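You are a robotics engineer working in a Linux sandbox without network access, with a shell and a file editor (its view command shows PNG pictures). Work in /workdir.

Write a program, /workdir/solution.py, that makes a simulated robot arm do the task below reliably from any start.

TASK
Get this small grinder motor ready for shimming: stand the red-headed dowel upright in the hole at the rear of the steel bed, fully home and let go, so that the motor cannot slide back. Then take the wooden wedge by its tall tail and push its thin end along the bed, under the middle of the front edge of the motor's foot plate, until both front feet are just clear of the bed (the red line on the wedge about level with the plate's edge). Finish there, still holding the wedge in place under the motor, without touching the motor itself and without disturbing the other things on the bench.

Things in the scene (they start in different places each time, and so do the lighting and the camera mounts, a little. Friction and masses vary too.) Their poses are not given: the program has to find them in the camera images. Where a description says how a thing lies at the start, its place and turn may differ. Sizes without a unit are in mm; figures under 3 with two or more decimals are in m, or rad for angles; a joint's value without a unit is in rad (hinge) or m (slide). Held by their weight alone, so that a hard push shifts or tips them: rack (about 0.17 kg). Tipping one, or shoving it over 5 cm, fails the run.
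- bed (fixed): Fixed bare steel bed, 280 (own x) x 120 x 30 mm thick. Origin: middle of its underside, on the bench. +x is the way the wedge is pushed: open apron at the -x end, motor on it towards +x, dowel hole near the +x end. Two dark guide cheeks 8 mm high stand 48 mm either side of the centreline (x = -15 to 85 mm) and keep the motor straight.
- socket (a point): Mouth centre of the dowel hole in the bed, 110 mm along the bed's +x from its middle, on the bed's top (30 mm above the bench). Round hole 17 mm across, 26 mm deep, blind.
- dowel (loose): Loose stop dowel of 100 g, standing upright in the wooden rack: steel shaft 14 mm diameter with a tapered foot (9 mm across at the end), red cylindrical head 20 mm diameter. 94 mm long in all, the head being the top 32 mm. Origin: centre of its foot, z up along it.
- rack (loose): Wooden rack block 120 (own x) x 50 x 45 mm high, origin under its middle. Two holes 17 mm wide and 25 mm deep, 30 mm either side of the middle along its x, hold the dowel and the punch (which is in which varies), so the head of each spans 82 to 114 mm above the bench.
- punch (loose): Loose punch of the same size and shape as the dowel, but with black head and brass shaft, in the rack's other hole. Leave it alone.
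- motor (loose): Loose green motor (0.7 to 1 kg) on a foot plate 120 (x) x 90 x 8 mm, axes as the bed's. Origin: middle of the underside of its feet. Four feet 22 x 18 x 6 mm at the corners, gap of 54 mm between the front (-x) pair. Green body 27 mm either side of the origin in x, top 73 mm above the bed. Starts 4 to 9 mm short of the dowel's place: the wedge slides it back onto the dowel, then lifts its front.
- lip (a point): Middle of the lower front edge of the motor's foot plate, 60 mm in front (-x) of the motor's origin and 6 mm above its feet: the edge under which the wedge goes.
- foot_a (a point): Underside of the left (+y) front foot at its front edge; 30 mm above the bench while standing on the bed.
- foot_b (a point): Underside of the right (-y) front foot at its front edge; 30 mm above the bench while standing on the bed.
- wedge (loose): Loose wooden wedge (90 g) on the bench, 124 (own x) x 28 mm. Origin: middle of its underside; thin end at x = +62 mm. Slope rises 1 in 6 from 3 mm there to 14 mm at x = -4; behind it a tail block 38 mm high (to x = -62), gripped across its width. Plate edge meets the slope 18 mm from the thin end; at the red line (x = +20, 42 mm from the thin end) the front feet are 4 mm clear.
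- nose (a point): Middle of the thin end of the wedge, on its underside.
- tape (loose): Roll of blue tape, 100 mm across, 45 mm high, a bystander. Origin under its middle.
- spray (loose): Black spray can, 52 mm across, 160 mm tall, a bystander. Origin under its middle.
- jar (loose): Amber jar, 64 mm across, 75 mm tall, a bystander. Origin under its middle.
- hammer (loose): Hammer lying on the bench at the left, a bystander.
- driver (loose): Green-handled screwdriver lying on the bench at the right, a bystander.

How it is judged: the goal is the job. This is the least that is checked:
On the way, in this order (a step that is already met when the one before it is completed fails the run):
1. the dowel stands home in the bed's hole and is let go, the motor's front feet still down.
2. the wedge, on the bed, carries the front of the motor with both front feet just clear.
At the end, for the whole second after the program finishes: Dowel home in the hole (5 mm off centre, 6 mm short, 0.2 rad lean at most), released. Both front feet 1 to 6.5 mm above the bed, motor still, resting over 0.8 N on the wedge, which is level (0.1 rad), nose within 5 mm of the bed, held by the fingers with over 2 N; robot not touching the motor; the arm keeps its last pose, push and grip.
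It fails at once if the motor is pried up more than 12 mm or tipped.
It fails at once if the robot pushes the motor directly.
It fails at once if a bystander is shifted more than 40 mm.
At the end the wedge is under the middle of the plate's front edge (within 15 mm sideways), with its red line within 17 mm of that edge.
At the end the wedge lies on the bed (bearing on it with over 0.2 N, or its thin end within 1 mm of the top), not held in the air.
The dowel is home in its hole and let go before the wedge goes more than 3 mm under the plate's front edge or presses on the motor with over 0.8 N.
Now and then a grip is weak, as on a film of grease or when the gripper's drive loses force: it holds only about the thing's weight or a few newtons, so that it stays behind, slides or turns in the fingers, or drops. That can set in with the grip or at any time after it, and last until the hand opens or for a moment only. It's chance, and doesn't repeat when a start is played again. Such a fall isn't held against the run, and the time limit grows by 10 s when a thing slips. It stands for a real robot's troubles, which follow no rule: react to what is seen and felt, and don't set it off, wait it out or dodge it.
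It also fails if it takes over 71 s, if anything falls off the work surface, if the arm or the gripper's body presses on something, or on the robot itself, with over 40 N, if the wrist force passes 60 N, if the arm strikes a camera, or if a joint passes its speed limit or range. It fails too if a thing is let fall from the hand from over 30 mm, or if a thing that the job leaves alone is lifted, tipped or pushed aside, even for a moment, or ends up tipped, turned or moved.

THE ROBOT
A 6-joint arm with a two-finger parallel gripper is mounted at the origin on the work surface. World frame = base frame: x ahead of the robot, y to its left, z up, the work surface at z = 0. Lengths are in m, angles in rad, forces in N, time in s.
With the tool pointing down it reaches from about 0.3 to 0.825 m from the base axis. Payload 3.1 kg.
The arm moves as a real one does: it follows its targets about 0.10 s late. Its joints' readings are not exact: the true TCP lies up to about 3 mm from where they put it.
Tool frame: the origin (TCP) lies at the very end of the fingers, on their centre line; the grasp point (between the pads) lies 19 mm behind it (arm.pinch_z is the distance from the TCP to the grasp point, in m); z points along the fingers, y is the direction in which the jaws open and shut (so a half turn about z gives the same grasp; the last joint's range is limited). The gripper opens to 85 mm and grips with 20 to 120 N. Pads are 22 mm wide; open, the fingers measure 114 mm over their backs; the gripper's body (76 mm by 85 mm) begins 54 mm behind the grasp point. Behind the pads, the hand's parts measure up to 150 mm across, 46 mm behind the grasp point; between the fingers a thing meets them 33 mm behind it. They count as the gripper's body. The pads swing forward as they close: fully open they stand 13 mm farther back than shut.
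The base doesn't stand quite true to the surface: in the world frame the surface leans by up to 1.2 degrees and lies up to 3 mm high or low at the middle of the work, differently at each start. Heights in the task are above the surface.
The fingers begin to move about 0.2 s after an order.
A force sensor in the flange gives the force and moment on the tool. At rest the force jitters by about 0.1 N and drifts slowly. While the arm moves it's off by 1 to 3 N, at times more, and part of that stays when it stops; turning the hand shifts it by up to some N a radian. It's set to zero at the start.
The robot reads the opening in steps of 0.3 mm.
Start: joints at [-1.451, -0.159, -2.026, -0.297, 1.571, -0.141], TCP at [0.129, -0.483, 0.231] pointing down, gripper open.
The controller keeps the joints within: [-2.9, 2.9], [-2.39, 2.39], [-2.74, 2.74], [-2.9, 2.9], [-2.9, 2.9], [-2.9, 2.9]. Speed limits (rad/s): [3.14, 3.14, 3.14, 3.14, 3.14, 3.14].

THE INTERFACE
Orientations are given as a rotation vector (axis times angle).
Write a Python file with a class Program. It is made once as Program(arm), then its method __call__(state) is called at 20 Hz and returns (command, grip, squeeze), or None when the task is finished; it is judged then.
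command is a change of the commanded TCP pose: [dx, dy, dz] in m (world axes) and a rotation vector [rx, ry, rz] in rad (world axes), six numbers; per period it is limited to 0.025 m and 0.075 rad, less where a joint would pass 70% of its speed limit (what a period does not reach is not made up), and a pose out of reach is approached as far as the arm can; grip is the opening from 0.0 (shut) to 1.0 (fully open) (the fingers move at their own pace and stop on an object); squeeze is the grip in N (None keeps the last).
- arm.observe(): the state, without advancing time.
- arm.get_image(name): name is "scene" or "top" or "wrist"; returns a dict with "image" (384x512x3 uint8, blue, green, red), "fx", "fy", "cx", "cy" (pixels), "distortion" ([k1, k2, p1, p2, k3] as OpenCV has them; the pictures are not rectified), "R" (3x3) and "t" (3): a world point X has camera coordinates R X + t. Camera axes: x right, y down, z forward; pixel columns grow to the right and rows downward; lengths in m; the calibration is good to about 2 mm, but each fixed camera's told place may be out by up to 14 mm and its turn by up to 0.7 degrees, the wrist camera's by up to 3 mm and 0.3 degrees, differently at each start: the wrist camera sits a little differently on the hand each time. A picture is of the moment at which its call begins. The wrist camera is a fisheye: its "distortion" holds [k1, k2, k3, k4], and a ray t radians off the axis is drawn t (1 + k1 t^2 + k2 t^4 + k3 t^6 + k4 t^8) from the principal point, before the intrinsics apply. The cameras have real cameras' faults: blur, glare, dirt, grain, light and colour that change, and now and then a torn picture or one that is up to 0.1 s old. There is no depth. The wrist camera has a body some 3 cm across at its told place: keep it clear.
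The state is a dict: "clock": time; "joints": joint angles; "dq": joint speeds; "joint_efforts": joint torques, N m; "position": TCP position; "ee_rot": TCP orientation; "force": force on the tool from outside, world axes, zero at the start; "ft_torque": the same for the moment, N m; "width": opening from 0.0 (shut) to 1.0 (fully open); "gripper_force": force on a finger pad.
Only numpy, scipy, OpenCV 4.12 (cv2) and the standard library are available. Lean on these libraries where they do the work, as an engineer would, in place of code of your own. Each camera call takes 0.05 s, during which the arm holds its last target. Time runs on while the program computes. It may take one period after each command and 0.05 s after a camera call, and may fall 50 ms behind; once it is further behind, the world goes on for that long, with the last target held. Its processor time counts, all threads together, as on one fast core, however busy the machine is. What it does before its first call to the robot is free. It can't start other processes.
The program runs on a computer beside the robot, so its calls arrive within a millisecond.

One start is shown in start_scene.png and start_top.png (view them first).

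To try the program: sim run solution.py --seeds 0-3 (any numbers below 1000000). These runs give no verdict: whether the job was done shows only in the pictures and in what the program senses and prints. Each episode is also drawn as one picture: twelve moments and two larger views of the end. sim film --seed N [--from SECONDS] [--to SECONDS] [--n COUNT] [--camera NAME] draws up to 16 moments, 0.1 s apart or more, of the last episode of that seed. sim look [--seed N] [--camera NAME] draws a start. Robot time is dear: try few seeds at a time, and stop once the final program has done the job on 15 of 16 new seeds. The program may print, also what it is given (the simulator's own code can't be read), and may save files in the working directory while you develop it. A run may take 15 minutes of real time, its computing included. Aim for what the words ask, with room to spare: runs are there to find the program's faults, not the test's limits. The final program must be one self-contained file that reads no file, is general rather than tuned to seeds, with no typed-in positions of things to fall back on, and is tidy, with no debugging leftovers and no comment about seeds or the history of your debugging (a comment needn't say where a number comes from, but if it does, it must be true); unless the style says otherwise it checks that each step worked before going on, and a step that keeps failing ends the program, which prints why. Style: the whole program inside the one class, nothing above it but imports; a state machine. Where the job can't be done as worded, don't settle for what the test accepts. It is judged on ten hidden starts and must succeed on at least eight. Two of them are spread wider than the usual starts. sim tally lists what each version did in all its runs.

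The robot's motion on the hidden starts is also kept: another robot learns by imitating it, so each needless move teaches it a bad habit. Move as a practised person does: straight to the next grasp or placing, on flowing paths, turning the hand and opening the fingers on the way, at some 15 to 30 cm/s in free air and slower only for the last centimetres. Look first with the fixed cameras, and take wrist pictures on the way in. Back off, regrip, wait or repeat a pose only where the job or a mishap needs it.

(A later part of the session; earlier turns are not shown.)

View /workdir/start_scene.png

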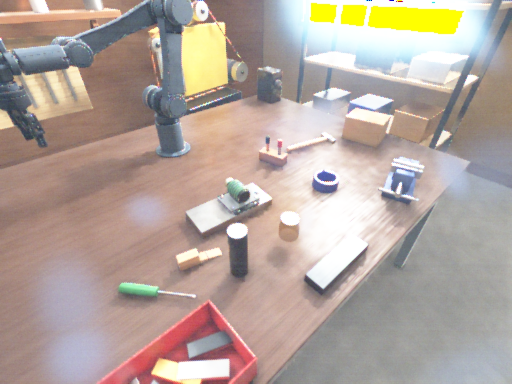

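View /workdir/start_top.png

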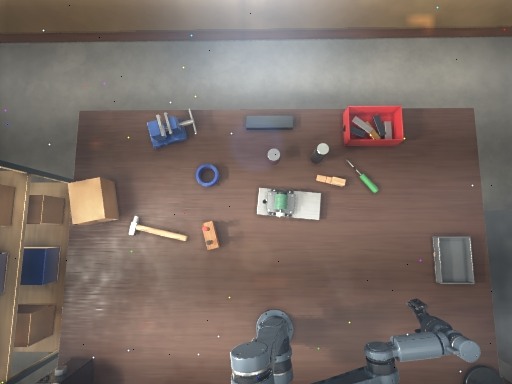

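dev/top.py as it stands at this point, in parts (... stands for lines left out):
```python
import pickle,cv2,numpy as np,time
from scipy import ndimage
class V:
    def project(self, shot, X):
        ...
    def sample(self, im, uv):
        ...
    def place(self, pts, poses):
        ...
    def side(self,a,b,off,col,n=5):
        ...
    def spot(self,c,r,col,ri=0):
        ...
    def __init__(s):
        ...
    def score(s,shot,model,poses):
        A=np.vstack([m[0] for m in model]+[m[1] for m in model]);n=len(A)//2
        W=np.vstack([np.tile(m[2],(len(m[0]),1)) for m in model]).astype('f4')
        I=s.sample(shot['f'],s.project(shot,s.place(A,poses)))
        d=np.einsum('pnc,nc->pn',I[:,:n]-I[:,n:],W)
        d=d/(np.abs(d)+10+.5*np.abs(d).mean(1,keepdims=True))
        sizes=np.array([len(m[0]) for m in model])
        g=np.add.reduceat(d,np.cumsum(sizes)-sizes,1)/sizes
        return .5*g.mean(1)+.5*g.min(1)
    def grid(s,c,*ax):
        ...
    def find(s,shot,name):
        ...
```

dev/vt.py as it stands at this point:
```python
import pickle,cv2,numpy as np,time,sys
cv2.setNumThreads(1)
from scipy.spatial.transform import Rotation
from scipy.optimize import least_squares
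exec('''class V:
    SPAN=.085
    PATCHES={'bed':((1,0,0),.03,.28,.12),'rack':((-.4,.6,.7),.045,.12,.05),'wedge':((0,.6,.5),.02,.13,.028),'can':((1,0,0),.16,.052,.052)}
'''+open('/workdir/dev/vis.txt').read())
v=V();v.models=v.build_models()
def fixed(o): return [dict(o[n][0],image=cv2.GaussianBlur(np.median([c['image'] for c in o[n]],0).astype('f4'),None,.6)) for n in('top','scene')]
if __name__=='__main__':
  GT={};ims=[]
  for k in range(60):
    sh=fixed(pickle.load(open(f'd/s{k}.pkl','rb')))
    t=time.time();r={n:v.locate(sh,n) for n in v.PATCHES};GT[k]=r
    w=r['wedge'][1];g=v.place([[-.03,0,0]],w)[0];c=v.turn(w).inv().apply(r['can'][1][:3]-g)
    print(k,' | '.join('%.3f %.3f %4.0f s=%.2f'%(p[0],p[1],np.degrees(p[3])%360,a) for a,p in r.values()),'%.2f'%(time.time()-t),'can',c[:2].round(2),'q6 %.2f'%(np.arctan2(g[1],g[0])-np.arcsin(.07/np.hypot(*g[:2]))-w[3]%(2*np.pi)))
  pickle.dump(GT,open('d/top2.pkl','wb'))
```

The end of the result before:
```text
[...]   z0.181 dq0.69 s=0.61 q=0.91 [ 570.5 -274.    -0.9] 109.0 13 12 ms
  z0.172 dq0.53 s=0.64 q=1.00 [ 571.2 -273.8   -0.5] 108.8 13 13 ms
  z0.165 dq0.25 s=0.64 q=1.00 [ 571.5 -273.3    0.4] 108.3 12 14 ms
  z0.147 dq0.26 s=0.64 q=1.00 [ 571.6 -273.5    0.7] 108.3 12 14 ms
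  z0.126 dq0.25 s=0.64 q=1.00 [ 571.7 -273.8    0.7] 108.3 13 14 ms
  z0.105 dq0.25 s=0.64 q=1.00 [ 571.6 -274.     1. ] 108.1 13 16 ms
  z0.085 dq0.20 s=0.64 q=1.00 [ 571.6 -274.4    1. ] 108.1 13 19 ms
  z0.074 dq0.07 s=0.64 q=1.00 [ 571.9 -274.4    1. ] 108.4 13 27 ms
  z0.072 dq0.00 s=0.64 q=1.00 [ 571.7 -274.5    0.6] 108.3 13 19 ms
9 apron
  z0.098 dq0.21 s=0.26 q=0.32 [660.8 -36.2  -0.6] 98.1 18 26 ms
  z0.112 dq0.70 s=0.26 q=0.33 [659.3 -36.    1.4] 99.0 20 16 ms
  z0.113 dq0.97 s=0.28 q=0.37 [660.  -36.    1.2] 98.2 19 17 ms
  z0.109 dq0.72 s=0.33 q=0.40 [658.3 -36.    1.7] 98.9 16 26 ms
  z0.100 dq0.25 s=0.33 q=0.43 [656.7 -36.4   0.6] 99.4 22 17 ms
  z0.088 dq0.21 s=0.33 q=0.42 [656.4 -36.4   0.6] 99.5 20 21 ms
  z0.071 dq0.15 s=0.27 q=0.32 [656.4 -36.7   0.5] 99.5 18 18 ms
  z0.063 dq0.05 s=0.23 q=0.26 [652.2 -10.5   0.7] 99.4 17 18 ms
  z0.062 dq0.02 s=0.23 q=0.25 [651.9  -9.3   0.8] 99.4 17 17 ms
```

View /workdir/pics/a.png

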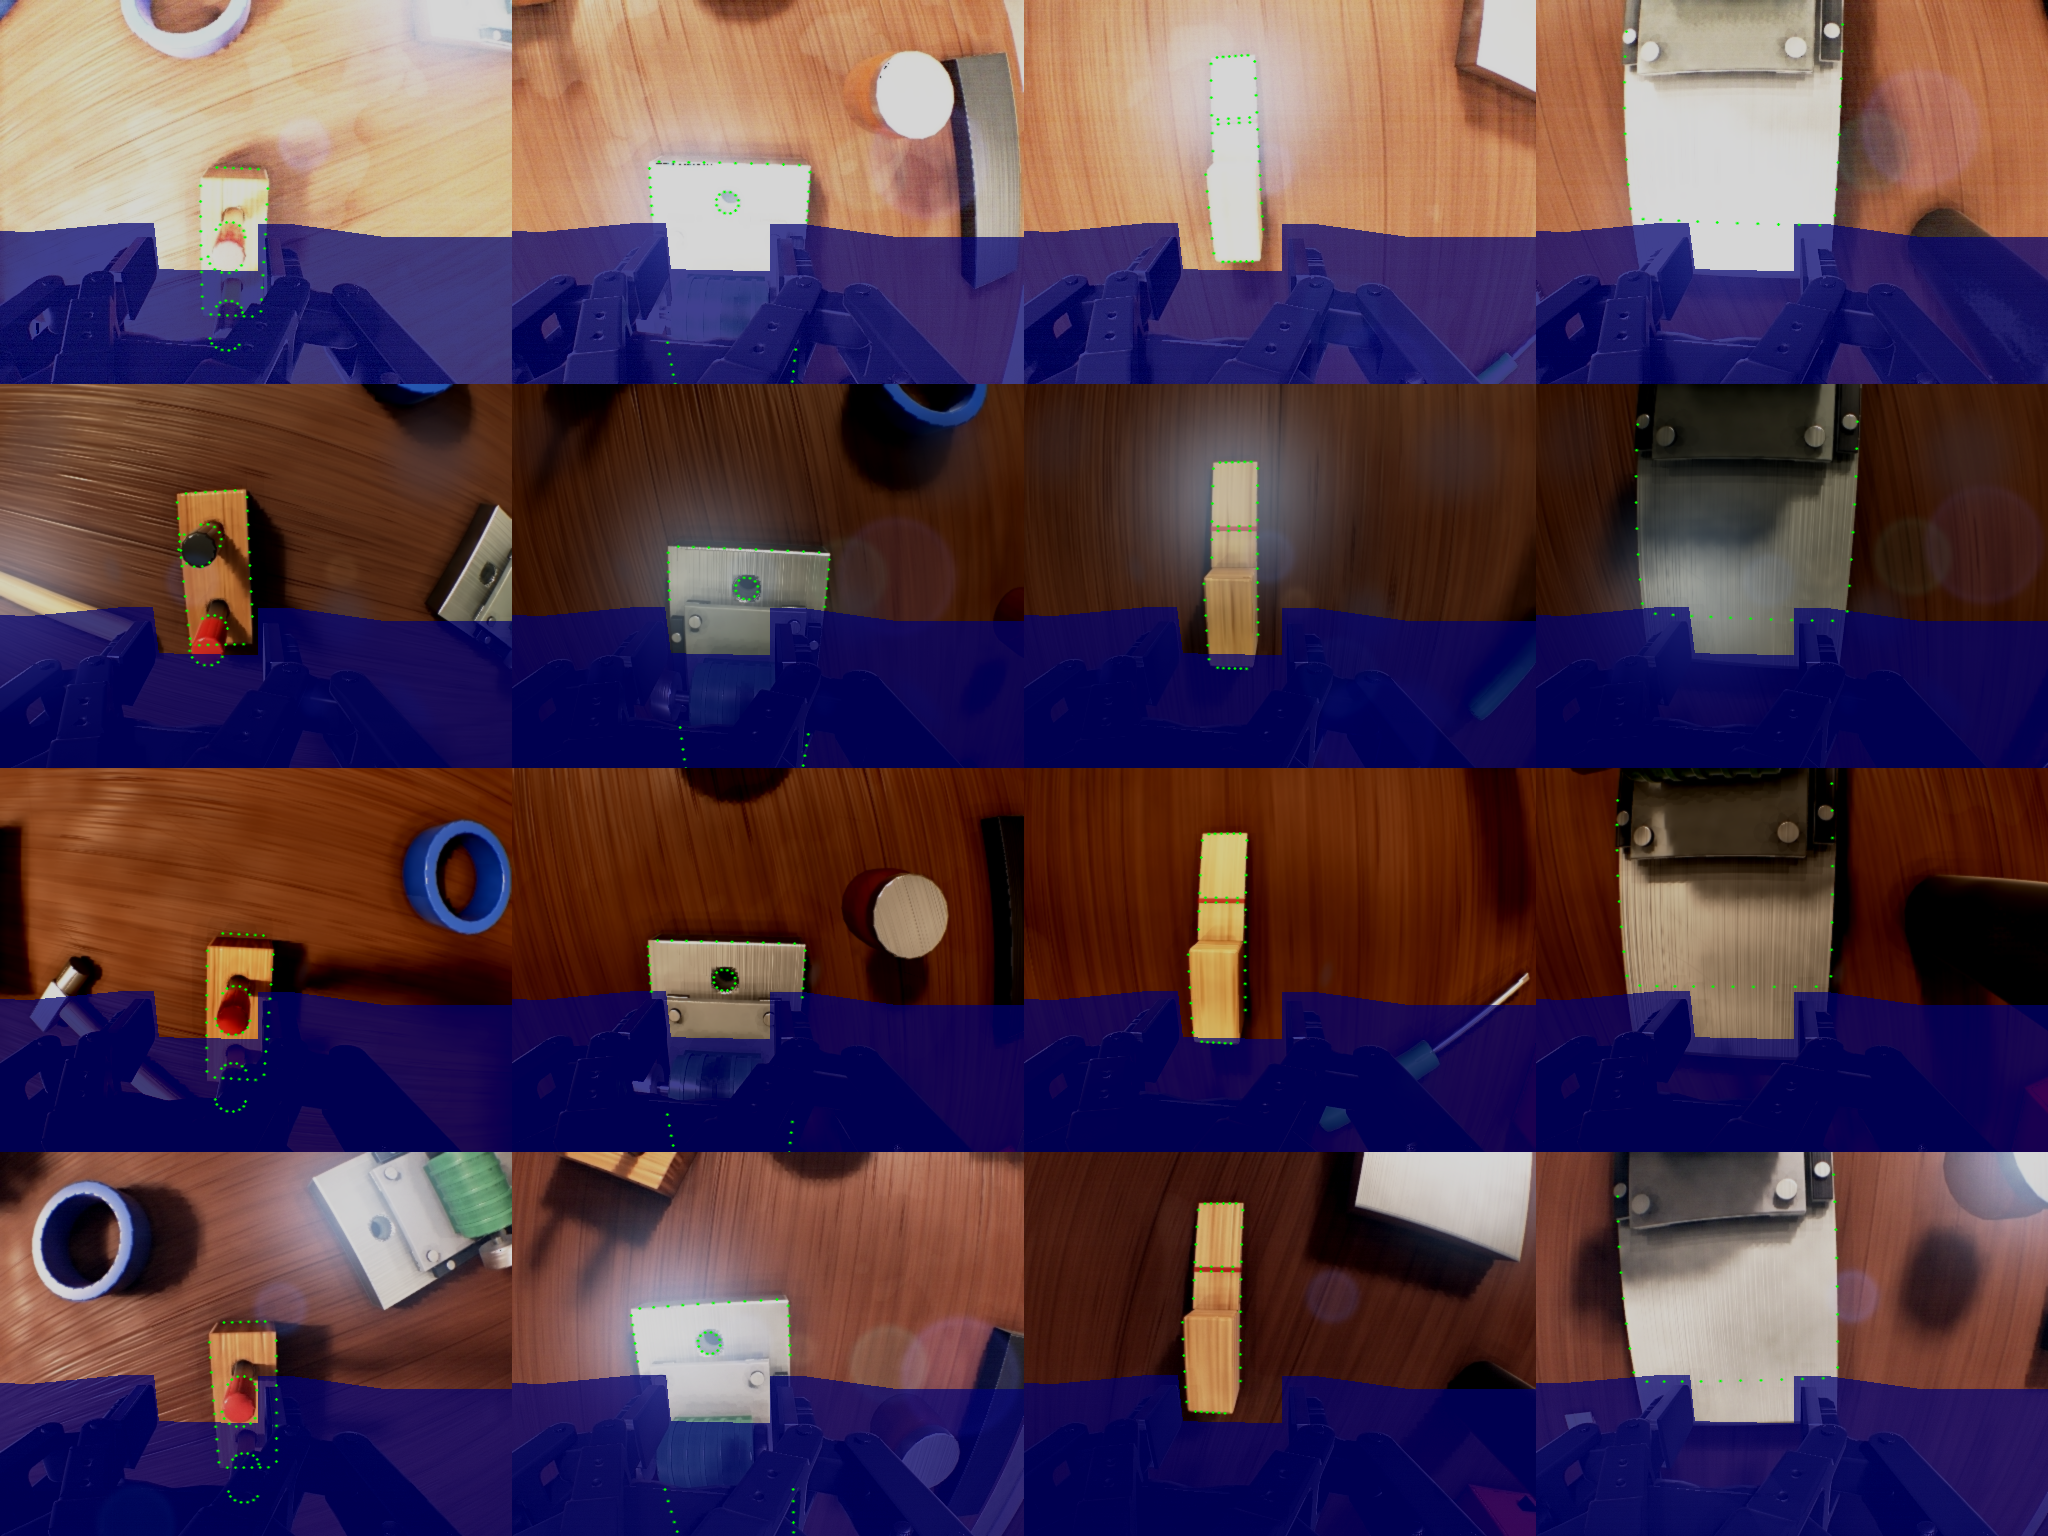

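```bash
cd /workdir; cat > solution.py <<'E'
import cv2
import numpy as np
from scipy.optimize import least_squares
from scipy.spatial.transform import Rotation


class Program:
    """Stands the stop dowel in the bed, then pushes the wedge under the motor and holds it there.

    A state machine: each state is a generator that yields once per control period and returns
    the name of the next state. A pose is (x, y, z, yaw, pitch, roll). The hand's frame is the
    tool frame turned over, so its z points up and its x towards the wrist camera.
    """

    PERIOD = 0.05
    LAG = 0.10
    CRUISE = 0.28
    SPAN = 0.085
    LAST_JOINT = 2.84
    TRIES = 4
    TURNED_OVER = Rotation.from_euler("x", np.pi)

    SOCKET = (0.110, 0, 0.030)          # in the bed's frame
    SOCKET_DEPTH = 0.026
    LIP_FIRST = -0.026                  # bed x of the plate's edge: as far forward as it starts,
    LIP_LAST = -0.015                   # and with the motor back against the dowel
    RACKED_FOOT = (0.030, 0, 0.020)     # in the rack's frame
    DOWEL_GRASP = 0.067                 # fingertips above the dowel's foot
    WEDGE_GRASP = (-0.030, 0, 0.013)    # fingertips in the wedge's frame
    NOSE = (0.062, 0, 0)
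    RED_LINE = (0.020, 0, 0)

    # Colour weighting, height, length and width of the patch each thing makes in a fixed camera.
    PATCHES = {"bed": ((1, 0, 0), 0.03, 0.28, 0.12),
               "rack": ((-0.6, 0.6, 0.7), 0.045, 0.12, 0.05),
               "wedge": ((-0.2, 0.6, 0.6), 0.02, 0.13, 0.028),
               "can": ((1, 0, 0), 0.16, 0.052, 0.052)}

    def __init__(self, arm):
        cv2.setNumThreads(1)
        self.arm = arm
        self.models = self.build_models()
        self.things = {}
        self.sightings = {}
        self.entries = {}
        self.grip, self.squeeze = 1.0, 40.0
        self.state, self.steps = "survey", self.survey()
        self.plan_time, self.moves, self.goal = 0.0, [], None
        self.history, self.trim, self.trimming = [], np.zeros(6), True

    def __call__(self, state):
        self.now = state
        if self.goal is None:
            self.goal = self.hand_pose(state)
            self.sent = self.goal[:3].copy(), self.turn(self.goal)
        while True:
            try:
                next(self.steps)
                return self.command(), self.grip, self.squeeze
            except StopIteration as result:
                if not self.enter(result.value):
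                    return None

    def enter(self, name):
        """Start the next state; False when the program is over."""
        if name is None:
            return False
        self.entries[name] = self.entries.get(name, 0) + 1
        if self.entries[name] > self.TRIES:
            self.report(f"giving up: {name} was tried {self.TRIES} times")
            return False
        self.state, self.steps = name, getattr(self, name)()
        return True

    def report(self, text, then=None):
        """Print what happened and pass on the state that follows from it (None ends the program)."""
        print(f"{self.now['clock']:.1f} s, {self.state}: {text}")
        return then

    # ------------------------------------------------------------------ states: the dowel

    def survey(self):
        """Find the things with the fixed cameras."""
        shots = self.fixed_shots()
        for name in ("bed", "rack", "wedge", "can"):
            score, self.things[name] = self.locate(shots, name, off_bed=name != "bed")
            if score < 0.25 and name != "can":
                yield
                return self.report(f"can't see the {name}", "survey")
        return "reach_dowel"

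    def reach_dowel(self):
        """Come down over the red head, jaws across the rack, correcting from wrist pictures."""
        def above(height):
            rack = self.things["rack"]
            yaw = self.nearest(rack[3], 0.4, np.pi)
            return np.r_[self.point(self.RACKED_FOOT, rack) + (0, 0, self.DOWEL_GRASP + height), yaw, 0, 0]

        self.grip = 0.6
        if not (yield from self.approach("rack", above, 0.10, 0.05)):
            return self.report("the wrist camera doesn't find the rack")
        self.held = np.array([0, 0, -self.DOWEL_GRASP, 0, 0, 0.0])
        return "grip_dowel"

    def grip_dowel(self):
        if not (yield from self.close_on(0.020, 30)):
            return self.report("missed the dowel", "reach_dowel")
        return "carry_dowel"

    def carry_dowel(self):
        """Draw the dowel out and bring its foot over the socket, watching both."""
        punch = self.point((-0.03, 0, 0), self.things["rack"])
        motor = self.point((0.037, 0, 0), self.things["bed"])
        socket = self.over_socket(0)
        crowded = self.passes(punch, socket) < 0.04 or self.passes(motor, socket) < 0.062
        height = 0.10 if crowded else 0.065
        self.sightings["held"] = []
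        self.move(np.r_[self.goal[:2], self.over_socket(height)[2], self.goal[3:]], 0.16, 0.35)
        yield from self.follow(blend=True, stop=self.empty)
        found = yield from self.approach("bed", self.over_socket, height, 0.02, holding="dowel", finish=False)
        if self.empty():
            return self.report("the dowel slipped out", "find_dowel")
        if not found:
            return self.report("the wrist camera doesn't find the socket")
        return "insert_dowel"

    def over_socket(self, height):
        """Hand pose that has the held dowel upright with its foot this far over the socket's mouth."""
        bed = self.things["bed"]
        lean = self.held[4] if abs(self.held[4]) > 0.07 else 0.0
        pose = np.r_[self.point(self.SOCKET, bed) + (0, 0, height), self.nearest(bed[3], 1.0), -lean, 0]
        pose[:3] -= self.turn(pose).apply(self.held[:3])
        return pose

    def insert_dowel(self):
        """Lower the dowel until it bottoms, giving way to what its taper feels."""
        def depth():
            return self.over_socket(0)[2] - self.hand_pose(self.now)[2]

        self.move(self.over_socket(0.004), 0.06, 0.25)
        yield from self.follow(blend=True, stop=self.empty)
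        yield from self.touch_down(self.over_socket(-self.SOCKET_DEPTH - 0.006)[2],
                                   lambda: 0.03 if 0.008 < depth() < 0.018 else 0.018, give=True)
        print("depth", depth())
        if depth() < 0.016:
            self.move(self.over_socket(0.02), 0.08, 0.25)
            yield from self.follow()
            return self.report("the dowel met the rim", "insert_dowel")
        return "release_dowel"

    def release_dowel(self):
        """Let go, and see on the way up that the dowel stands home."""
        yield from self.open_to(0.55)
        self.move(self.goal + (0, 0, 0.075, 0, 0, 0), 0.18, 0.35)
        yield from self.follow(blend=True)
        self.wrist_shots()
        return "reach_wedge"

    def find_dowel(self):
        self.halt()
        yield from self.follow()
        self.wrist_shots()
        self.fixed_shots()
        return None

    # ------------------------------------------------------------------ states: the wedge

    def reach_wedge(self):
        """Come down over the wedge's tail with the camera on the side of its thin end."""
        def above(height):
            wedge = self.things["wedge"]
            point = self.point(self.WEDGE_GRASP, wedge) + (0, 0, height)
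            return np.r_[point, self.wrist_allows(point, wedge[3]), 0, 0]

        self.grip = 0.55
        if not (yield from self.approach("wedge", above, 0.125, 0.05)):
            return self.report("the wrist camera doesn't find the wedge")
        return "grip_wedge"

    def grip_wedge(self):
        if not (yield from self.close_on(0.028, 70)):
            return self.report("missed the wedge", "reach_wedge")
        self.held = self.relative(self.things["wedge"], self.hand_pose(self.now))
        self.sightings["held"] = []
        return "carry_wedge"

    def on_apron(self, nose_x, height=0.0):
        """Hand pose that has the held wedge on the bed's centreline, thin end a shade down."""
        bed = self.things["bed"]
        pose = np.r_[self.point((nose_x, 0, 0.03 + height), bed), self.nearest(bed[3] - self.held[3], 1.0),
                     0.012 - self.held[4], 0]
        pose[:3] -= self.turn(pose).apply(self.point(self.NOSE, self.held))
        return pose

    def carry_wedge(self):
        """Lift the wedge and land it on the apron, its thin end just short of the plate."""
        start = self.LIP_FIRST - 0.014
        self.move(np.r_[self.goal[:2], self.on_apron(start, 0.035)[2], self.goal[3:]], 0.16, 0.3)
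        yield from self.follow(blend=True, stop=self.empty, look=lambda: self.see_held("wedge", self.wrist_shots()[1]))
        self.travel(self.on_apron(start, 0.035))
        yield from self.follow(blend=True, stop=self.empty)
        self.move(self.on_apron(start, 0.022), 0.06, 0.45)
        yield from self.follow(blend=True, stop=self.empty, look=lambda: self.see_held("wedge", self.wrist_shots()[1]))
        self.move(self.on_apron(start, 0.004), 0.06, 0.25)
        yield from self.follow(blend=True, stop=self.empty)
        yield from self.touch_down(self.on_apron(start, -0.008)[2], lambda: 0.015)
        print("touch", self.hand_pose(self.now)[2] - self.on_apron(start)[2])
        if self.empty():
            return self.report("the wedge slipped out", "find_dowel")
        return "push_wedge"

    def push_wedge(self):
        """Slide the wedge along the bed until its red line comes to the plate's edge."""
        end = self.on_apron(self.LIP_LAST - 0.002 + self.NOSE[0] - self.RED_LINE[0])
        self.move(np.r_[end[:2], self.goal[2:]], 0.04, 0.4)
        floor = self.goal[2] - 0.005

        def bear():
            step = np.clip((self.load()[2] - 4.0) * 4e-5, -3e-4, 5e-4)
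            self.goal[2] = max(self.goal[2] + step, floor)

        yield from self.follow(stop=bear, look=lambda: self.see_held("wedge", self.wrist_shots()[1]))
        for _ in range(8):
            bear()
            yield
        self.wrist_shots()
        return self.report("done")

    # ------------------------------------------------------------------ actions the states share

    def approach(self, name, above, high, low, holding=None, finish=True):
        """Travel to above(high) and on down to above(low) while the wrist camera refines a thing's pose.

        Once pictures agree the hand goes on to above(0) if asked to; returns whether they did.
        """
        height, sure = high, False
        stop = self.empty if holding else None

        def look():
            nonlocal sure
            if np.linalg.norm(self.planned()[:2] - self.goal[:2]) < 0.09:
                world, hand = self.wrist_shots()
                if holding:
                    self.see_held(holding, hand)
                sure = self.see(name, world)
                self.nudge(above(height))

        self.sightings[name] = []
        self.travel(above(high))
        yield from self.follow(blend=True, stop=stop, look=look)
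        height = low
        self.move(above(low), 0.12, 0.5)
        yield from self.follow(blend=True, stop=stop, look=look)
        for _ in range(12):
            if stop and stop() or sure and np.linalg.norm(self.planned()[:2] - self.goal[:2]) < 0.006:
                break
            look()
            yield from self.wait(0.1)
        if sure and finish:
            self.move(above(0), 0.11, 0.45)
            yield from self.follow(early=0.2)
        return sure

    def close_on(self, size, squeeze):
        """Shut the fingers; whether they stopped on something of this size."""
        self.grip, self.squeeze, self.trimming = 0.0, squeeze, False
        widths = []
        while len(widths) < 8 or np.ptp(widths[-3:]) > 0.0005 and len(widths) < 30:
            yield
            widths.append(self.opening())
        self.gripped = widths[-1]
        self.trimming = True
        return abs(self.gripped - size) < 0.0035

    def open_to(self, grip):
        self.grip = grip
        for _ in range(20):
            yield
            if self.opening() > min(self.gripped + 0.008, grip * self.SPAN - 0.002):
                break
        self.trimming = True

    def touch_down(self, lowest, speed, give=False):
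        """Creep down until the hand feels support (True) or comes to the lowest height (False)."""
        self.trimming = False
        self.tare = np.median([force for _, _, force in self.history[-4:]], axis=0)
        while self.hand_pose(self.now)[2] > lowest and not self.empty():
            load = self.load()
            if load[2] > 5.0:
                self.moves = []
                self.goal[2] = self.hand_pose(self.now)[2]
                return True
            if self.planned()[2] - self.goal[2] > 0.005:
                self.tare = np.median([force for _, _, force in self.history[-4:]], axis=0)
            else:
                self.goal[2] -= speed() * self.PERIOD * np.clip(1.3 - load[2] / 4, 0.3, 1)
            if give:
                self.goal[:2] += np.clip(np.sign(load[:2]) * np.maximum(abs(load[:2]) - 1.5, 0) * 6e-5, -5e-4, 5e-4)
            yield
        return False

    # ------------------------------------------------------------------ feeling

    def opening(self):
        return self.now["width"] * self.SPAN

    def empty(self):
        """Whether the fingers have closed past what they held."""
        return self.opening() < self.gripped - 0.006

    def load(self):
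        return self.now["force"] - self.tare

    def hand_pose(self, state):
        turn = Rotation.from_rotvec(state["ee_rot"]) * self.TURNED_OVER
        pose = np.r_[state["position"], turn.as_euler("ZYX")]
        if self.goal is not None:
            pose[3] = self.nearest(pose[3], self.planned()[3])
        return pose

    # ------------------------------------------------------------------ moving

    def move(self, goal, speed, ramp):
        """Add a stroke with eased ends to the plan. Strokes that overlap in time round their corner."""
        change = goal - self.goal
        duration = max(np.linalg.norm(change[:3]) / speed, np.linalg.norm(change[3:]) / 1.25, ramp)
        self.moves.append((self.plan_time, duration, ramp, change))
        self.goal = np.array(goal, dtype=float)
        self.stroke_end, self.ramp = self.plan_time + duration, ramp

    def nudge(self, goal):
        """Bend the stroke under way towards a corrected goal."""
        end, ramp = self.stroke_end, self.ramp
        self.move(goal, 0.12, 0.2)
        self.stroke_end, self.ramp = end, ramp

    def travel(self, goal):
        """Cruise to goal; where the straight way runs too near the base, curve outwards."""
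        start, bulge = self.goal.copy(), 0.37 - self.passes((0, 0), goal)
        self.move(goal, self.CRUISE, 0.5)
        if bulge > 0.01 and np.linalg.norm(goal[:2] - start[:2]) > 0.4:
            middle = (start[:2] + goal[:2]) / 2
            out = np.r_[bulge * middle / np.linalg.norm(middle), 0, 0, 0, 0]
            quarter = (self.stroke_end - self.plan_time) / 4
            self.moves += [(self.plan_time, quarter, quarter, out),
                           (self.plan_time + 2 * quarter, quarter, quarter, -out)]

    def halt(self):
        """Drop the plan and brake."""
        here = self.planned()
        self.moves = [(self.plan_time - 0.25, 0.25, 0.25, (self.planned(0.05) - here) * 5)]
        self.goal = here + self.moves[0][3] / 2
        self.stroke_end, self.ramp = self.plan_time, 0.25

    def follow(self, blend=False, early=0.0, stop=None, look=None):
        """Let the last stroke run to its end, or with blend to where it starts to slow down."""
        count = 0
        while self.plan_time < self.stroke_end + (0 if blend else self.ramp + self.LAG) - early - 1e-6:
            if stop and stop():
                return
            if look and count % 4 == 0:
                look()
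            count += 1
            yield

    def wait(self, seconds):
        for _ in range(round(seconds / self.PERIOD)):
            yield

    def planned(self, ahead=0.0):
        """The pose the plan asks for now."""
        def eased(time, ramp):
            inside = min(max(time, 0), ramp)
            return inside / 2 - ramp / (2 * np.pi) * np.sin(np.pi * inside / ramp) + max(time - ramp, 0)

        pose = self.goal.copy()
        for start, duration, ramp, change in self.moves:
            time = self.plan_time + ahead - start
            pose -= change * (1 - (eased(time, ramp) - eased(time - duration, ramp)) / duration)
        return pose

    def command(self):
        """The next step of the plan, trimmed for the steady offset between command and arm."""
        if self.trimming and len(self.history) > 6:
            recent = np.array([pose for _, pose, _ in self.history[-7:]])
            steady = np.ptp(recent, axis=0) < (0.003, 0.003, 0.003, 0.02, 0.02, 0.02)
            error = recent[-3] - self.hand_pose(self.now)
            self.trim += 0.15 * steady * np.clip(error, -0.01, 0.01)
        self.plan_time += self.PERIOD
        self.moves = [move for move in self.moves if sum(move[:3]) > self.plan_time]
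        pose = self.planned()
        self.history = self.history[-8:] + [(self.now["clock"], pose, self.now["force"])]
        position, turn = self.sent
        step = (pose + self.trim)[:3] - position
        twist = (self.turn(pose + self.trim) * turn.inv()).as_rotvec()
        step *= 0.024 / max(np.linalg.norm(step), 0.024)
        twist *= 0.074 / max(np.linalg.norm(twist), 0.074)
        self.sent = position + step, Rotation.from_rotvec(twist) * turn
        return np.r_[step, twist]

    def wrist_allows(self, point, yaw):
        """The heading nearest to yaw that the last joint can give the hand at this point."""
        joints, hand = self.now["joints"], self.hand_pose(self.now)
        offset = np.hypot(*hand[:2]) * np.sin(np.arctan2(hand[1], hand[0]) - joints[0])
        base = np.arctan2(point[1], point[0]) - np.arcsin(offset / np.hypot(*point[:2]))
        return np.clip(self.nearest(yaw, base + 0.5), base - self.LAST_JOINT, base + self.LAST_JOINT)

    # ------------------------------------------------------------------ geometry

    @staticmethod
    def nearest(angle, to, period=2 * np.pi):
        """The angle, give or take whole periods, that lies nearest to another."""
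        return to + (angle - to + period / 2) % period - period / 2

    @staticmethod
    def turn(poses):
        return Rotation.from_euler("ZYX", np.asarray(poses)[..., 3:])

    def point(self, point, pose):
        return pose[:3] + self.turn(pose).apply(point)

    def place(self, points, poses):
        """Points of a thing, put at one pose or at each of many."""
        turned = np.float32(points) @ np.float32(self.turn(poses).as_matrix()).swapaxes(-1, -2)
        return turned + np.float32(poses[..., None, :3])

    def relative(self, pose, frame):
        """A pose as seen from another."""
        back = self.turn(frame).inv()
        return np.r_[back.apply(pose[:3] - frame[:3]), (back * self.turn(pose)).as_euler("ZYX")]

    def passes(self, point, goal):
        """How near, seen from above, the straight way to goal comes to a point."""
        way, to_point = goal[:2] - self.goal[:2], np.subtract(point[:2], self.goal[:2])
        return np.linalg.norm(to_point - way * np.clip(to_point @ way / (way @ way + 1e-9), 0, 1))

    # ------------------------------------------------------------------ pictures

    def fixed_shots(self):
        """Top and scene pictures, each the median of three against grain and tearing."""
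        shots = []
        for name in ("top", "scene"):
            frames = [self.arm.get_image(name) for _ in range(3)]
            image = np.float32(np.sort([frame["image"] for frame in frames], axis=0)[1])
            shots.append(dict(frames[0], image=cv2.GaussianBlur(image, None, 0.6)))
        return shots

    def wrist_shots(self):
        """One wrist picture with the fingers blanked, calibrated in the world and in the hand's frame."""
        state = self.arm.observe()
        world = self.arm.get_image("wrist")
        world["image"] = cv2.GaussianBlur(np.float32(world["image"]), None, 0.8)
        pose = self.hand_pose(state)
        hand = dict(world, R=world["R"] @ self.turn(pose).as_matrix(), t=world["R"] @ pose[:3] + world["t"])
        half = state["width"] * self.SPAN / 2
        tip = 0.013 * state["width"] ** 2 - 0.002
        pad = [(x, half + y, z) for x in (-0.011, 0.011) for y in (0, 0.012) for z in (tip, 0.045)]
        link = [(x, y, z) for x in (-0.03, 0.016) for y, z in ((half + 0.008, tip + 0.035), (0.15, 0.07))]
        palm = [(x, y, 0.052) for x in (-0.008, -0.06) for y in (0, 0.06)]
        for part in (pad, link, palm):
            for side in (1, -1):
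                self.blank(hand, np.multiply(part, (1, side, 1)))
        return world, hand

    def blank(self, shot, points):
        """Mark as useless the part of a picture that these points span."""
        hull = cv2.convexHull(np.int32(np.round(self.project(shot, points))))
        cv2.fillConvexPoly(shot["image"], hull, (np.nan,) * 3)

    @staticmethod
    def project(shot, points):
        """Pixels of points, in either lens model, for whole batches of poses at once."""
        x, y, z = np.moveaxis(np.float32(points) @ np.float32(shot["R"].T) + np.float32(shot["t"]), -1, 0)
        radius = np.sqrt(x * x + y * y) + 1e-9
        k1, k2 = map(float, shot["distortion"][:2])
        ray = np.arctan2(radius, z) if len(shot["distortion"]) == 4 else radius / z
        scale = ray * (1 + ray * ray * (k1 + k2 * ray * ray)) / radius
        return np.stack([float(shot["fx"]) * scale * x + float(shot["cx"]),
                         float(shot["fy"]) * scale * y + float(shot["cy"])], axis=-1)

    @staticmethod
    def sample(shot, pixels):
        """Colours at an array of pixels; NaN where the picture shows nothing of use."""
        return cv2.remap(shot["image"], np.float32(pixels), None, cv2.INTER_LINEAR, borderValue=(np.nan,) * 3)

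    # ------------------------------------------------------------------ finding things

    def see(self, name, shot):
        """Refine a thing's pose from a wrist picture; whether recent pictures agree on it."""
        model, pose = self.models["bed top" if name == "bed" else name], self.things[name]
        flips = (0,) if name == "bed" else (0, np.pi)
        score, pose = max((self.search(shot, model, pose + (0, 0, 0, flip, 0, 0), (0.036, 0.036, 0, 0.06, 0, 0), 0.004)
                           for flip in flips), key=lambda result: result[0])
        quality, pose = self.fit(shot, model, pose, (0.004, 0.004, 0.005, 0.05, 0, 0))
        self.note(name, score, quality, pose, shot, model)
        if score > 0.25 and quality > 0.22:
            self.sightings[name].append(pose)
        agreed = self.consensus(self.sightings[name])
        if agreed is not None:
            self.things[name] = agreed
        return agreed is not None

    def see_held(self, name, shot):
        """Refine the pose of the held thing in the hand's frame."""
        model = self.models["held " + name]
        if name == "dowel":
            spans, spread = (0.008, 0.004, 0.012, 0, 0, 0), (0.003, 0.002, 0.003, 0, 0.02, 0)
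        else:
            spans, spread = (0.02, 0.004, 0, 0.033, 0, 0), (0.004, 0.002, 0.002, 0.03, 0.02, 0)
        score, pose = self.search(shot, model, self.held, spans, 0.002)
        quality, pose = self.fit(shot, model, pose, spread)
        self.note("held", score, quality, pose, shot, model)
        if score > 0.25 and quality > 0.3:
            self.sightings["held"].append(pose)
        agreed = self.consensus(self.sightings["held"])
        if agreed is not None:
            self.held = agreed

    def note(self, *a):
        pass

    def consensus(self, poses):
        """Mean of the latest poses that agree with one another, which leaves out stale and torn pictures."""
        recent = np.array(poses[-4:])
        for pose in recent[::-1]:
            change = recent - pose
            change[:, 3] = self.nearest(change[:, 3], 0)
            close = np.linalg.norm(change * (1, 1, 0.4, 0.04, 0.04, 0.04), axis=1) < 0.003
            if close.sum() > 1:
                return pose + change[close].mean(axis=0)
        return None

    def locate(self, shots, name, off_bed=False):
        """(score, pose) of a thing anywhere on the bench, judged by both fixed cameras."""
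        model, gap, found = self.models[name], 0.006, []
        shift = [-0.007, 0, 0.007]
        nearby = np.stack(np.meshgrid(shift, shift, 0, [-0.12, 0, 0.12], 0, 0), axis=-1).reshape(-1, 6)
        for first, second in (shots, shots[::-1]):
            rough = np.array([pose + (0, 0, 0, flip, 0, 0) for pose in self.candidates(first, name)
                              for flip in (0, np.pi) if not (off_bed and self.on_bed(pose, 0.015))])
            scores = self.score(first, model, (rough[:, None] + nearby).reshape(-1, 6), gap)
            for pose in rough[np.argsort(-scores.reshape(len(rough), -1).max(axis=1))[:5]]:
                own, pose = self.search(first, model, pose, (0.012, 0.012, 0, 0.2, 0, 0), gap)
                other, seen = self.search(second, model, pose, (0.042, 0.042, 0, 0, 0, 0), gap)
                found.append(((own + other) / 2, pose if first is shots[0] or other < 0.3 else seen))
            if max(score for score, _ in found) > 0.45:
                break
        return max(found, key=lambda result: result[0])

    def on_bed(self, pose, margin):
        x, y = self.relative(pose, self.things["bed"])[:2]
        return abs(x) < 0.14 + margin and abs(y) < 0.06 + margin

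    def candidates(self, shot, name):
        """Rough poses at which a fixed camera shows a patch of the thing's colour and size."""
        colour, height, length, width = self.PATCHES[name]
        cell = 0.005
        grid = np.stack(np.meshgrid(np.arange(0.1, 0.9, cell), np.arange(-0.75, 0.75, cell), height), -1)[:, :, 0]
        plan = np.nan_to_num(self.sample(shot, self.project(shot, grid))) @ np.float32(colour)
        half = int(np.hypot(length, width) / 2 / cell) + 4
        x, y = np.meshgrid(*2 * [np.arange(-half, half + 1) * cell])
        yaws = np.arange(0, np.pi, np.pi / 18) if length > width else np.zeros(1)
        responses = []
        for yaw in yaws:
            out = np.maximum(abs(x * np.cos(yaw) + y * np.sin(yaw)) - length / 2,
                             abs(y * np.cos(yaw) - x * np.sin(yaw)) - width / 2)
            inside, outside = (out < 0) & (out > -0.015), (out > 0) & (out < 0.015)
            responses.append(cv2.filter2D(plan, -1, inside / inside.sum() - outside / outside.sum()))
        responses, radius = np.array(responses), np.hypot(grid[..., 0], grid[..., 1])
        best = responses.max(axis=0) * ((radius > 0.25) & (radius < 0.88))
        peaks = np.argwhere(best == cv2.dilate(best, np.ones((7, 7))))
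        peaks = peaks[np.argsort(-best[tuple(peaks.T)])[:28]]
        return [np.r_[grid[i, j, :2], 0, yaws[responses[:, i, j].argmax()], 0, 0] for i, j in peaks]

    def search(self, shot, model, pose, spans, gap):
        """Best (score, pose) on a grid within spans of pose, then on a finer grid around that."""
        steps = np.repeat([gap, gap / 0.06], 3)
        for _ in range(2):
            counts = np.ceil(np.divide(spans, steps) - 0.02)
            axes = [np.linspace(-span, span, 2 * int(count) + 1) for span, count in zip(spans, counts)]
            poses = pose + np.stack(np.meshgrid(*axes), axis=-1).reshape(-1, 6)
            scores = self.score(shot, model, poses, gap)
            pose = poses[scores.argmax()]
            spans, steps = np.minimum(spans, 2 * steps / 3), steps / 3
        return scores.max(), pose

    def score(self, shot, model, poses, gap):
        """How well each pose explains the picture (-1 to 1), from the colours either side of its edges."""
        inner = model["top"] - model["normal"] * np.minimum(model["depth"], gap)[:, None]
        outer = self.silhouette(shot, model, poses) + model["normal"] * gap
        inside, outside = (self.sample(shot, self.project(shot, self.place(points, poses)))
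                           for points in (inner, outer))
        contrast = np.maximum(*(np.einsum("pnc,nc->pn", inside - outside, model["colours"][:, i]) for i in (0, 1)))
        seen = np.isfinite(contrast)
        contrast[~seen] = 0
        contrast /= np.abs(contrast) + 8 + 0.5 * np.abs(contrast).mean(axis=1, keepdims=True)
        starts = np.cumsum(model["size"]) - model["size"]
        share = np.add.reduceat(seen, starts, axis=1, dtype=np.float32) / model["size"]
        edges = np.add.reduceat(contrast, starts, axis=1) / model["size"]
        mean = edges.mean(axis=1)
        weakest = np.where(model["core"] & (share > 0.7), edges, mean[:, None]).min(axis=1)
        return 0.6 * mean + 0.4 * weakest

    def silhouette(self, shot, model, poses):
        """A model's edge points, moved to the foot of each wall that faces the camera."""
        eye = self.turn(poses).inv().apply(-shot["R"].T @ shot["t"] - poses[..., :3])
        facing = eye @ model["normal"].T > (model["top"] * model["normal"]).sum(axis=1)
        return np.where(facing[..., None], model["foot"], model["top"])

    def fit(self, shot, model, start, spread):
        """Least-squares fit of a model's edges to a picture: (share of edge points that agree, pose).

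        spread says how far each coordinate may plausibly lie from start; zero holds it.
        """
        free = np.diag(spread)[np.nonzero(spread)]
        change = np.zeros(len(free))
        for reach in (7, 4):
            pose = start + change @ free
            points = np.stack([model["top"], self.silhouette(shot, model, pose)])
            upper, lower = (self.find_edges(shot, model, row, pose, reach) for row in points)
            edge, normal, strength = (np.where(upper[2] > lower[2], a, b) for a, b in zip(upper, lower))
            weight = np.clip((strength[:, 0] - 3) / 12, 0, 1)

            def misfit(change):
                pixels = self.project(shot, self.place(points, start + change @ free))
                top, foot = ((pixels - edge) * normal).sum(axis=2)
                return np.where(abs(top) < abs(foot), top, foot)

            def residuals(change):
                error = misfit(change)
                return np.r_[0.5 * weight * np.sign(error) * np.sqrt(np.log1p(error ** 2)), change]

            def slopes(change):
                return approx_fprime(change, residuals, 0.01)

            change = least_squares(residuals, change, slopes, method="lm", max_nfev=6, ftol=0.005).x
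        return np.mean(weight * (abs(misfit(change)) < 1.5)), start + change @ free

    def find_edges(self, shot, model, points, pose, reach):
        """For each point the strongest edge within reach pixels across it: (pixel, normal, strength)."""
        pixels, along, out = self.project(shot, self.place(
            np.stack([points, points + 1e-3 * model["tangent"], points + 1e-3 * model["normal"]]), pose))
        normal = (along - pixels)[:, ::-1] * (1, -1)
        normal *= np.sign((normal * (out - pixels)).sum(axis=1, keepdims=True))
        normal /= np.linalg.norm(normal, axis=1, keepdims=True) + 1e-9
        offsets = np.arange(-reach - 1, reach + 1.1, 0.5)
        profile = self.sample(shot, pixels[:, None] + offsets[:, None] * normal[:, None])
        clear = np.isfinite(profile[:, abs(offsets) <= 2]).all(axis=(1, 2))[:, None]
        offsets = offsets[2:-2]
        drop = np.einsum("nsc,nkc->nsk", profile[:, :-4] - profile[:, 4:], model["colours"]).max(axis=2)
        drop = np.nan_to_num(drop) * clear * np.exp(-0.5 * (offsets / reach) ** 2)
        strength = drop.max(axis=1, keepdims=True)
        peak = (abs(offsets - offsets[drop.argmax(axis=1), None]) <= 1.5) * np.maximum(drop - 0.6 * strength, 0) + 1e-9
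        return pixels + normal * (peak @ offsets / peak.sum(axis=1))[:, None], normal, strength

    # ------------------------------------------------------------------ outline models, in mm

    def build_models(self):
        # Each cue is a pair of weightings of blue, green and red; the one with more contrast counts.
        steel = ((1, 0, 0), (1, 0.3, -1))
        green = ((-0.7, 1.5, -0.8), (0, 1.5, -1.5))
        red = ((0, -1.5, 1.5), (0.7, -1.5, 0.8))
        dark = ((0, 0, -1), (-0.3, -0.4, -0.3))
        wood = ((-0.6, 0.3, 1), (0, 1, 0))
        pale = ((-1, 0.4, 0.8), (0.2, 0.6, 0.2))
        either = ((0.4, 0.3, 0.3), (-0.4, -0.3, -0.3))
        bed = [self.end(-140, 52, 30, -1, steel, count=10), self.end(140, 52, 30, 1, steel, count=10),
               *self.flanks((-134, 0, 30), (-30, 0, 30), 60, steel, count=8),
               *self.flanks((98, 0, 30), (135, 0, 30), 60, steel, core=False),
               self.ring((110, 0, 30), 8.5, dark, core=False)]
        motor = [self.end(x, 20, 80, facing, green, count=3, core=False) for x, facing in ((10, -1), (64, 1))]
        rack = [self.end(-60, 18, 45, -1, wood, base=0), self.end(60, 18, 45, 1, wood, base=0),
                *self.flanks((-54, 0, 45), (54, 0, 45), 25, wood, count=10, base=0),
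                self.ring((30, 0, 114), 10, red, count=14, base=82, core=False),
                self.ring((-30, 0, 114), 10, dark, count=14, base=82, core=False)]
        line = [self.end(20 + 1.5 * facing, 10, 10, facing, red, count=4, depth=1.5, core=False) for facing in (1, -1)]
        slope = [self.end(62, 10, 3, 1, pale, base=0), *self.flanks((2, 0, 13), (58, 0, 3.7), 14, pale, base=0)]
        tail = [self.end(-62, 9, 38, -1, pale, base=0), *self.flanks((-56, 0, 38), (-8, 0, 38), 14, pale, base=0)]
        dowel = [self.ring((0, 0, 62), 10, red, count=8, arc=(-1.5, 0.9)),
                 self.ring((0, 0, 94), 10, red, count=6, arc=(1.9, 3.9), core=False),
                 self.ring((0, 0, 10), 7, either, count=8, arc=(-1.5, 0.9), core=False)]
        for side in (1, -1):
            out = side * np.array([0.33, 0.94, 0])
            dowel.append(self.line(7 * out + (0, 0, 12), 7 * out + (0, 0, 44), out, either, core=False))
        can = [self.ring((0, 0, 160), 26, steel), self.ring((0, 0, 80), 26, dark, base=0)]
        models = {"bed": bed + motor, "bed top": bed, "rack": rack, "wedge": slope + line + tail, "can": can,
                  "held wedge": slope + line, "held dowel": dowel}
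        return {name: {key: np.concatenate([part[key] for part in parts]) for key in parts[0]}
                for name, parts in models.items()}

    @staticmethod
    def line(a, b, normal, colours, count=6, base=None, depth=20, core=True):
        """Points along a straight edge, with its outward normal and the colour cue of its inner side.

        base: height of the foot of the wall under the edge; depth: how far in the colour reaches;
        core: the thing isn't believed without this edge.
        """
        top = np.linspace(a, b, count, dtype=np.float32) / 1000
        foot = top.copy()
        if base is not None:
            foot[:, 2] = base / 1000
        tangent = (top[-1] - top[0]) / np.linalg.norm(top[-1] - top[0])
        return {"top": top, "foot": foot, "normal": np.float32(np.broadcast_to(normal, top.shape)),
                "tangent": np.tile(tangent, (count, 1)), "colours": np.tile(np.float32(colours), (count, 1, 1)),
                "depth": np.full(count, depth / 1000), "size": [count], "core": [core]}

    def ring(self, centre, radius, colours, count=12, base=None, arc=(0, 2 * np.pi), core=True):
        """Points along a level circle, or an arc of it."""
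        angles = arc[0] + (arc[1] - arc[0]) * (np.arange(count) + 0.5) / count
        out = np.float32([np.cos(angles), np.sin(angles), np.zeros(count)]).T
        part = self.line(centre, np.add(centre, (1, 0, 0)), out, colours, count, base, 0.8 * radius, core)
        return dict(part, top=part["top"][0] + out * radius / 1000, foot=part["foot"][0] + out * radius / 1000,
                    tangent=np.cross((0, 0, 1), out))

    def flanks(self, a, b, half_width, colours, **options):
        """The two edges at +y and -y of a shape whose middle runs from a to b."""
        return [self.line(np.add(a, (0, side * half_width, 0)), np.add(b, (0, side * half_width, 0)),
                          (0, side, 0), colours, **options) for side in (1, -1)]

    def end(self, x, half_length, z, facing, colours, **options):
        """An edge across a shape, facing +x or -x."""
        return self.line((x, -half_length, z), (x, half_length, z), (facing, 0, 0), colours, **options)
E
sed -i 's/from scipy.optimize import least_squares/from scipy.optimize import approx_fprime, least_squares/' solution.py
cat > dev/wrap.txt <<'E'

Base=Program
import pickle,hashlib
class Spy:
    def __init__(s,arm,p): s.arm=arm;s.p=p;s.pinch_z=arm.pinch_z
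    def observe(s): return s.arm.observe()
    def get_image(s,n):
        st=s.arm.observe();c=s.arm.get_image(n);s.p.shots.append(dict(c,cam=n,st=st,state=s.p.state,notes=[]));return c
class Program(Base):
    def __init__(s,arm):
        s.shots=[];s.log=[];s.trace=[];Base.__init__(s,Spy(arm,s))
    def fit(s,shot,model,start,spread):
        r=Base.fit(s,shot,model,start,spread)
        name=[k for k,m in s.models.items() if m is model]
        s.shots[-1]['notes'].append((name[0] if name else '?',getattr(s,'lastscore',0),r[0],r[1],s.project(shot,s.place(s.silhouette(shot,model,r[1]),r[1]))))
        return r
    def search(s,*a,**k):
        r=Base.search(s,*a,**k);s.lastscore=r[0];return r
    def enter(s,n):
        s.trace.append('%s@%.1f'%(n,s.now['clock']));return Base.enter(s,n)
    def __call__(s,st):
        try: r=Base.__call__(s,st)
        except Exception:
            import traceback;print(traceback.format_exc());r=None
        s.log.append(dict(st,state=s.state,plan=s.planned(),trim=s.trim.copy(),tare=getattr(s,'tare',np.zeros(3)),cmd=r))
        if r is None:
            h=hashlib.md5(s.shots[0]['t'].tobytes()).hexdigest()[:6]
            pickle.dump((s.log,s.shots,s.things),open('/workdir/d/run_%s.pkl'%h,'wb'));print(' '.join(s.trace));print('ID',h)
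        return r
E
cat > dev/go.sh <<'E'
#!/bin/bash
# usage: go.sh seeds [extra-wrapper]
cd /workdir; cat solution.py dev/wrap.txt $2 > dev/run.py
sim run dev/run.py --seeds $1 > d/out.txt
awk '/^seed [0-9]+:/{s=$2;sub(":","",s)} $1=="ID"{print s,$2}' d/out.txt | while read s h; do mv d/run_$h.pkl d/r$s.pkl; done
grep -v -E "^ *(ID|printed)" d/out.txt | sed 's/peaks (forces.*limit)//'
E
chmod +x dev/go.sh
cat > dev/show.py <<'E'
import pickle,cv2,numpy as np,sys
np.set_printoptions(precision=1,suppress=True,linewidth=200)
# show.py seed mode t0 t1 [step]
log,shots,things=pickle.load(open(f'/workdir/d/r{sys.argv[1]}.pkl','rb'));t0,t1=map(float,sys.argv[3:5]);k=int(sys.argv[5]) if len(sys.argv)>5 else 1
if 'l' in sys.argv[2]:
    for l in [l for l in log if t0<=l['clock']<=t1][::k]:
        print('%.2f %-13s'%(l['clock'],l['state']),l['position']*1e3,(l['position']-l['plan'][:3])*1e3,'F',l['force']-l['tare'],'w%.1f g%.0f'%(l['width']*85,l['gripper_force']),'trim',l['trim']*1e3)
sel=[c for c in shots if t0<=c['st']['clock']<=t1 and c['cam']=='wrist']
if 'n' in sys.argv[2]:
    for c in sel:
        print('%.2f %-13s z%.0f'%(c['st']['clock'],c['state'],c['st']['position'][2]*1e3),' | '.join('%s s%.2f q%.2f %s %s'%(n,s,q,p[:3]*1e3,np.degrees(p[3:5])) for n,s,q,p,_ in c['notes']))
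if 'p' in sys.argv[2]:
    ims=[]
    for c in sel[::k][:20]:
        im=cv2.resize((255*(c['image'][20:340,96:376]/255)**.8).astype('u1'),None,fx=1.5,fy=1.5,interpolation=cv2.INTER_CUBIC)
        for j,nt in enumerate(c['notes']):
            for u in nt[4]: cv2.circle(im,tuple(int(a*16) for a in (u-(96,20)+.5)*1.5-.5),12,[(0,255,0),(255,255,0),(255,0,255)][j%3],-1,16,4)
        cv2.putText(im,'%.2f %s'%(c['st']['clock'],c['state']),(5,20),0,.6,(255,255,0),1);ims.append(im)
    ims+=[ims[0]*0]*(-len(ims)%4)
    cv2.imwrite('/workdir/pics/a.png',np.vstack([np.hstack(ims[i:i+4]) for i in range(0,len(ims),4)]))
E
dev/go.sh 3; python3 dev/show.py 3 n 0 99
```

```text
seed 3: ran (23.24 s, 0.24 s of it while the program computed)
  : {'wrist_N': 9.4, 'joint_speed': 0.49}
    depth -0.003898231414902281
    9.6 s, insert_dowel: the dowel met the rim
    depth 0.02176726991470397
    touch -0.0003629559651392583
    21.9 s, push_wedge: done
    reach_dowel@0.0 grip_dowel@5.3 carry_dowel@5.9 insert_dowel@8.4 insert_dowel@9.6 release_dowel@11.3 reach_wedge@12.1 grip_wedge@15.5 carry_wedge@16.0 push_wedge@18.8 None@21.9
seed 3 drawn, picture: /workdir/pics/film_65_3.png
1 run
3.74 reach_dowel   z192 rack s0.33 q0.78 [601.6 312.2   0.8] [181.8   0. ]
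3.84 reach_dowel   z191 rack s0.33 q0.84 [601.1 312.8  -0.9] [181.8   0. ]
4.09 reach_dowel   z190 rack s0.36 q0.83 [601.  310.7  -0.2] [179.9   0. ]
4.34 reach_dowel   z180 rack s0.42 q0.85 [600.6 309.9  -0.3] [180.3   0. ]
7.59 carry_dowel   z162 held dowel s0.42 q0.36 [  3.5  -3.2 -61.3] [ 0.  -0.2] | bed top s0.24 q0.21 [568.2 -26.2   1.7] [91.4  0. ]
7.79 carry_dowel   z162 held dowel s0.50 q0.59 [  3.2  -1.6 -67.1] [ 0.  -0.3] | bed top s0.31 q0.32 [573.6 -27.7   0.3] [93.8  0. ]
8.04 carry_dowel   z161 held dowel s0.49 q0.65 [ -1.   -0.2 -76.5] [ 0.  -1.3] | bed top s0.42 q0.46 [571.4 -28.8  -0.4] [92.6  0. ]
8.29 carry_dowel   z155 held dowel s0.41 q0.52 [ -4.    0.8 -77.8] [0.  0.2] | bed top s0.43 q0.47 [572.2 -29.3  -0.5] [92.9  0. ]
12.09 release_dowel z103 
13.74 reach_wedge   z141 wedge s0.35 q1.00 [ 531.3 -334.7   -4. ] [99.9  0. ]
13.84 reach_wedge   z140 wedge s0.32 q1.00 [ 531.2 -335.6   -4.8] [100.1   0. ]
14.09 reach_wedge   z137 wedge s0.36 q1.00 [ 531.3 -336.3   -5.6] [99.9  0. ]
14.34 reach_wedge   z122 wedge s0.32 q1.00 [ 531.6 -336.    -5.1] [99.6  0. ]
14.59 reach_wedge   z102 wedge s0.31 q1.00 [ 531.7 -336.    -4.5] [99.7  0. ]
15.99 carry_wedge   z7 held wedge s0.64 q1.00 [ 30.2  -0.1 -11.1] [-0.6 -0.6]
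16.24 carry_wedge   z7 held wedge s0.64 q1.00 [ 30.3  -0.3 -10.9] [-0.3 -0.6]
16.49 carry_wedge   z28 held wedge s0.64 q1.00 [ 30.3  -0.4 -10.4] [-0.4 -1. ]
17.34 carry_wedge   z77 held wedge s0.56 q1.00 [30.9 -1.2 -8.7] [-0.3 -1.4]
17.59 carry_wedge   z77 held wedge s0.58 q1.00 [30.8 -1.4 -8.8] [ 0.3 -1.4]
17.84 carry_wedge   z75 held wedge s0.63 q1.00 [30.3 -0.7 -9.9] [-0.4 -1.1]
18.79 push_wedge    z41 held wedge s0.62 q1.00 [ 30.4  -0.5 -10.1] [-0.5 -1.1]
19.04 push_wedge    z41 held wedge s0.61 q1.00 [ 30.4  -0.5 -10. ] [-0.5 -1.2]
19.29 push_wedge    z40 held wedge s0.61 q0.96 [ 30.5   0.3 -10.1] [-1.6 -1.3]
19.54 push_wedge    z40 held wedge s0.61 q1.00 [30.6 -0.9 -9.5] [-0.1 -1.3]
19.79 push_wedge    z41 held wedge s0.56 q0.77 [ 30.1  -0.8 -10.7] [ 0.2 -0.8]
20.04 push_wedge    z41 held wedge s0.41 q0.67 [ 11.2   0.9 -10. ] [-1.7 -1.2]
20.29 push_wedge    z41 held wedge s0.40 q0.71 [  6.1   0.6 -10.1] [-1.3 -1.2]
20.54 push_wedge    z41 held wedge s0.39 q0.48 [ 8.7 -0.7 -9.2] [ 0.3 -1.2]
20.79 push_wedge    z42 held wedge s0.35 q0.31 [ 42.8  -0.5 -10.5] [-1.9 -1. ]
21.04 push_wedge    z42 held wedge s0.44 q0.58 [30.4 -0.9 -9.9] [ 0.3 -1. ]
21.29 push_wedge    z42 held wedge s0.36 q0.53 [ 30.4  -0.6 -10. ] [-0.6 -1.1]
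21.89 push_wedge    z43
```

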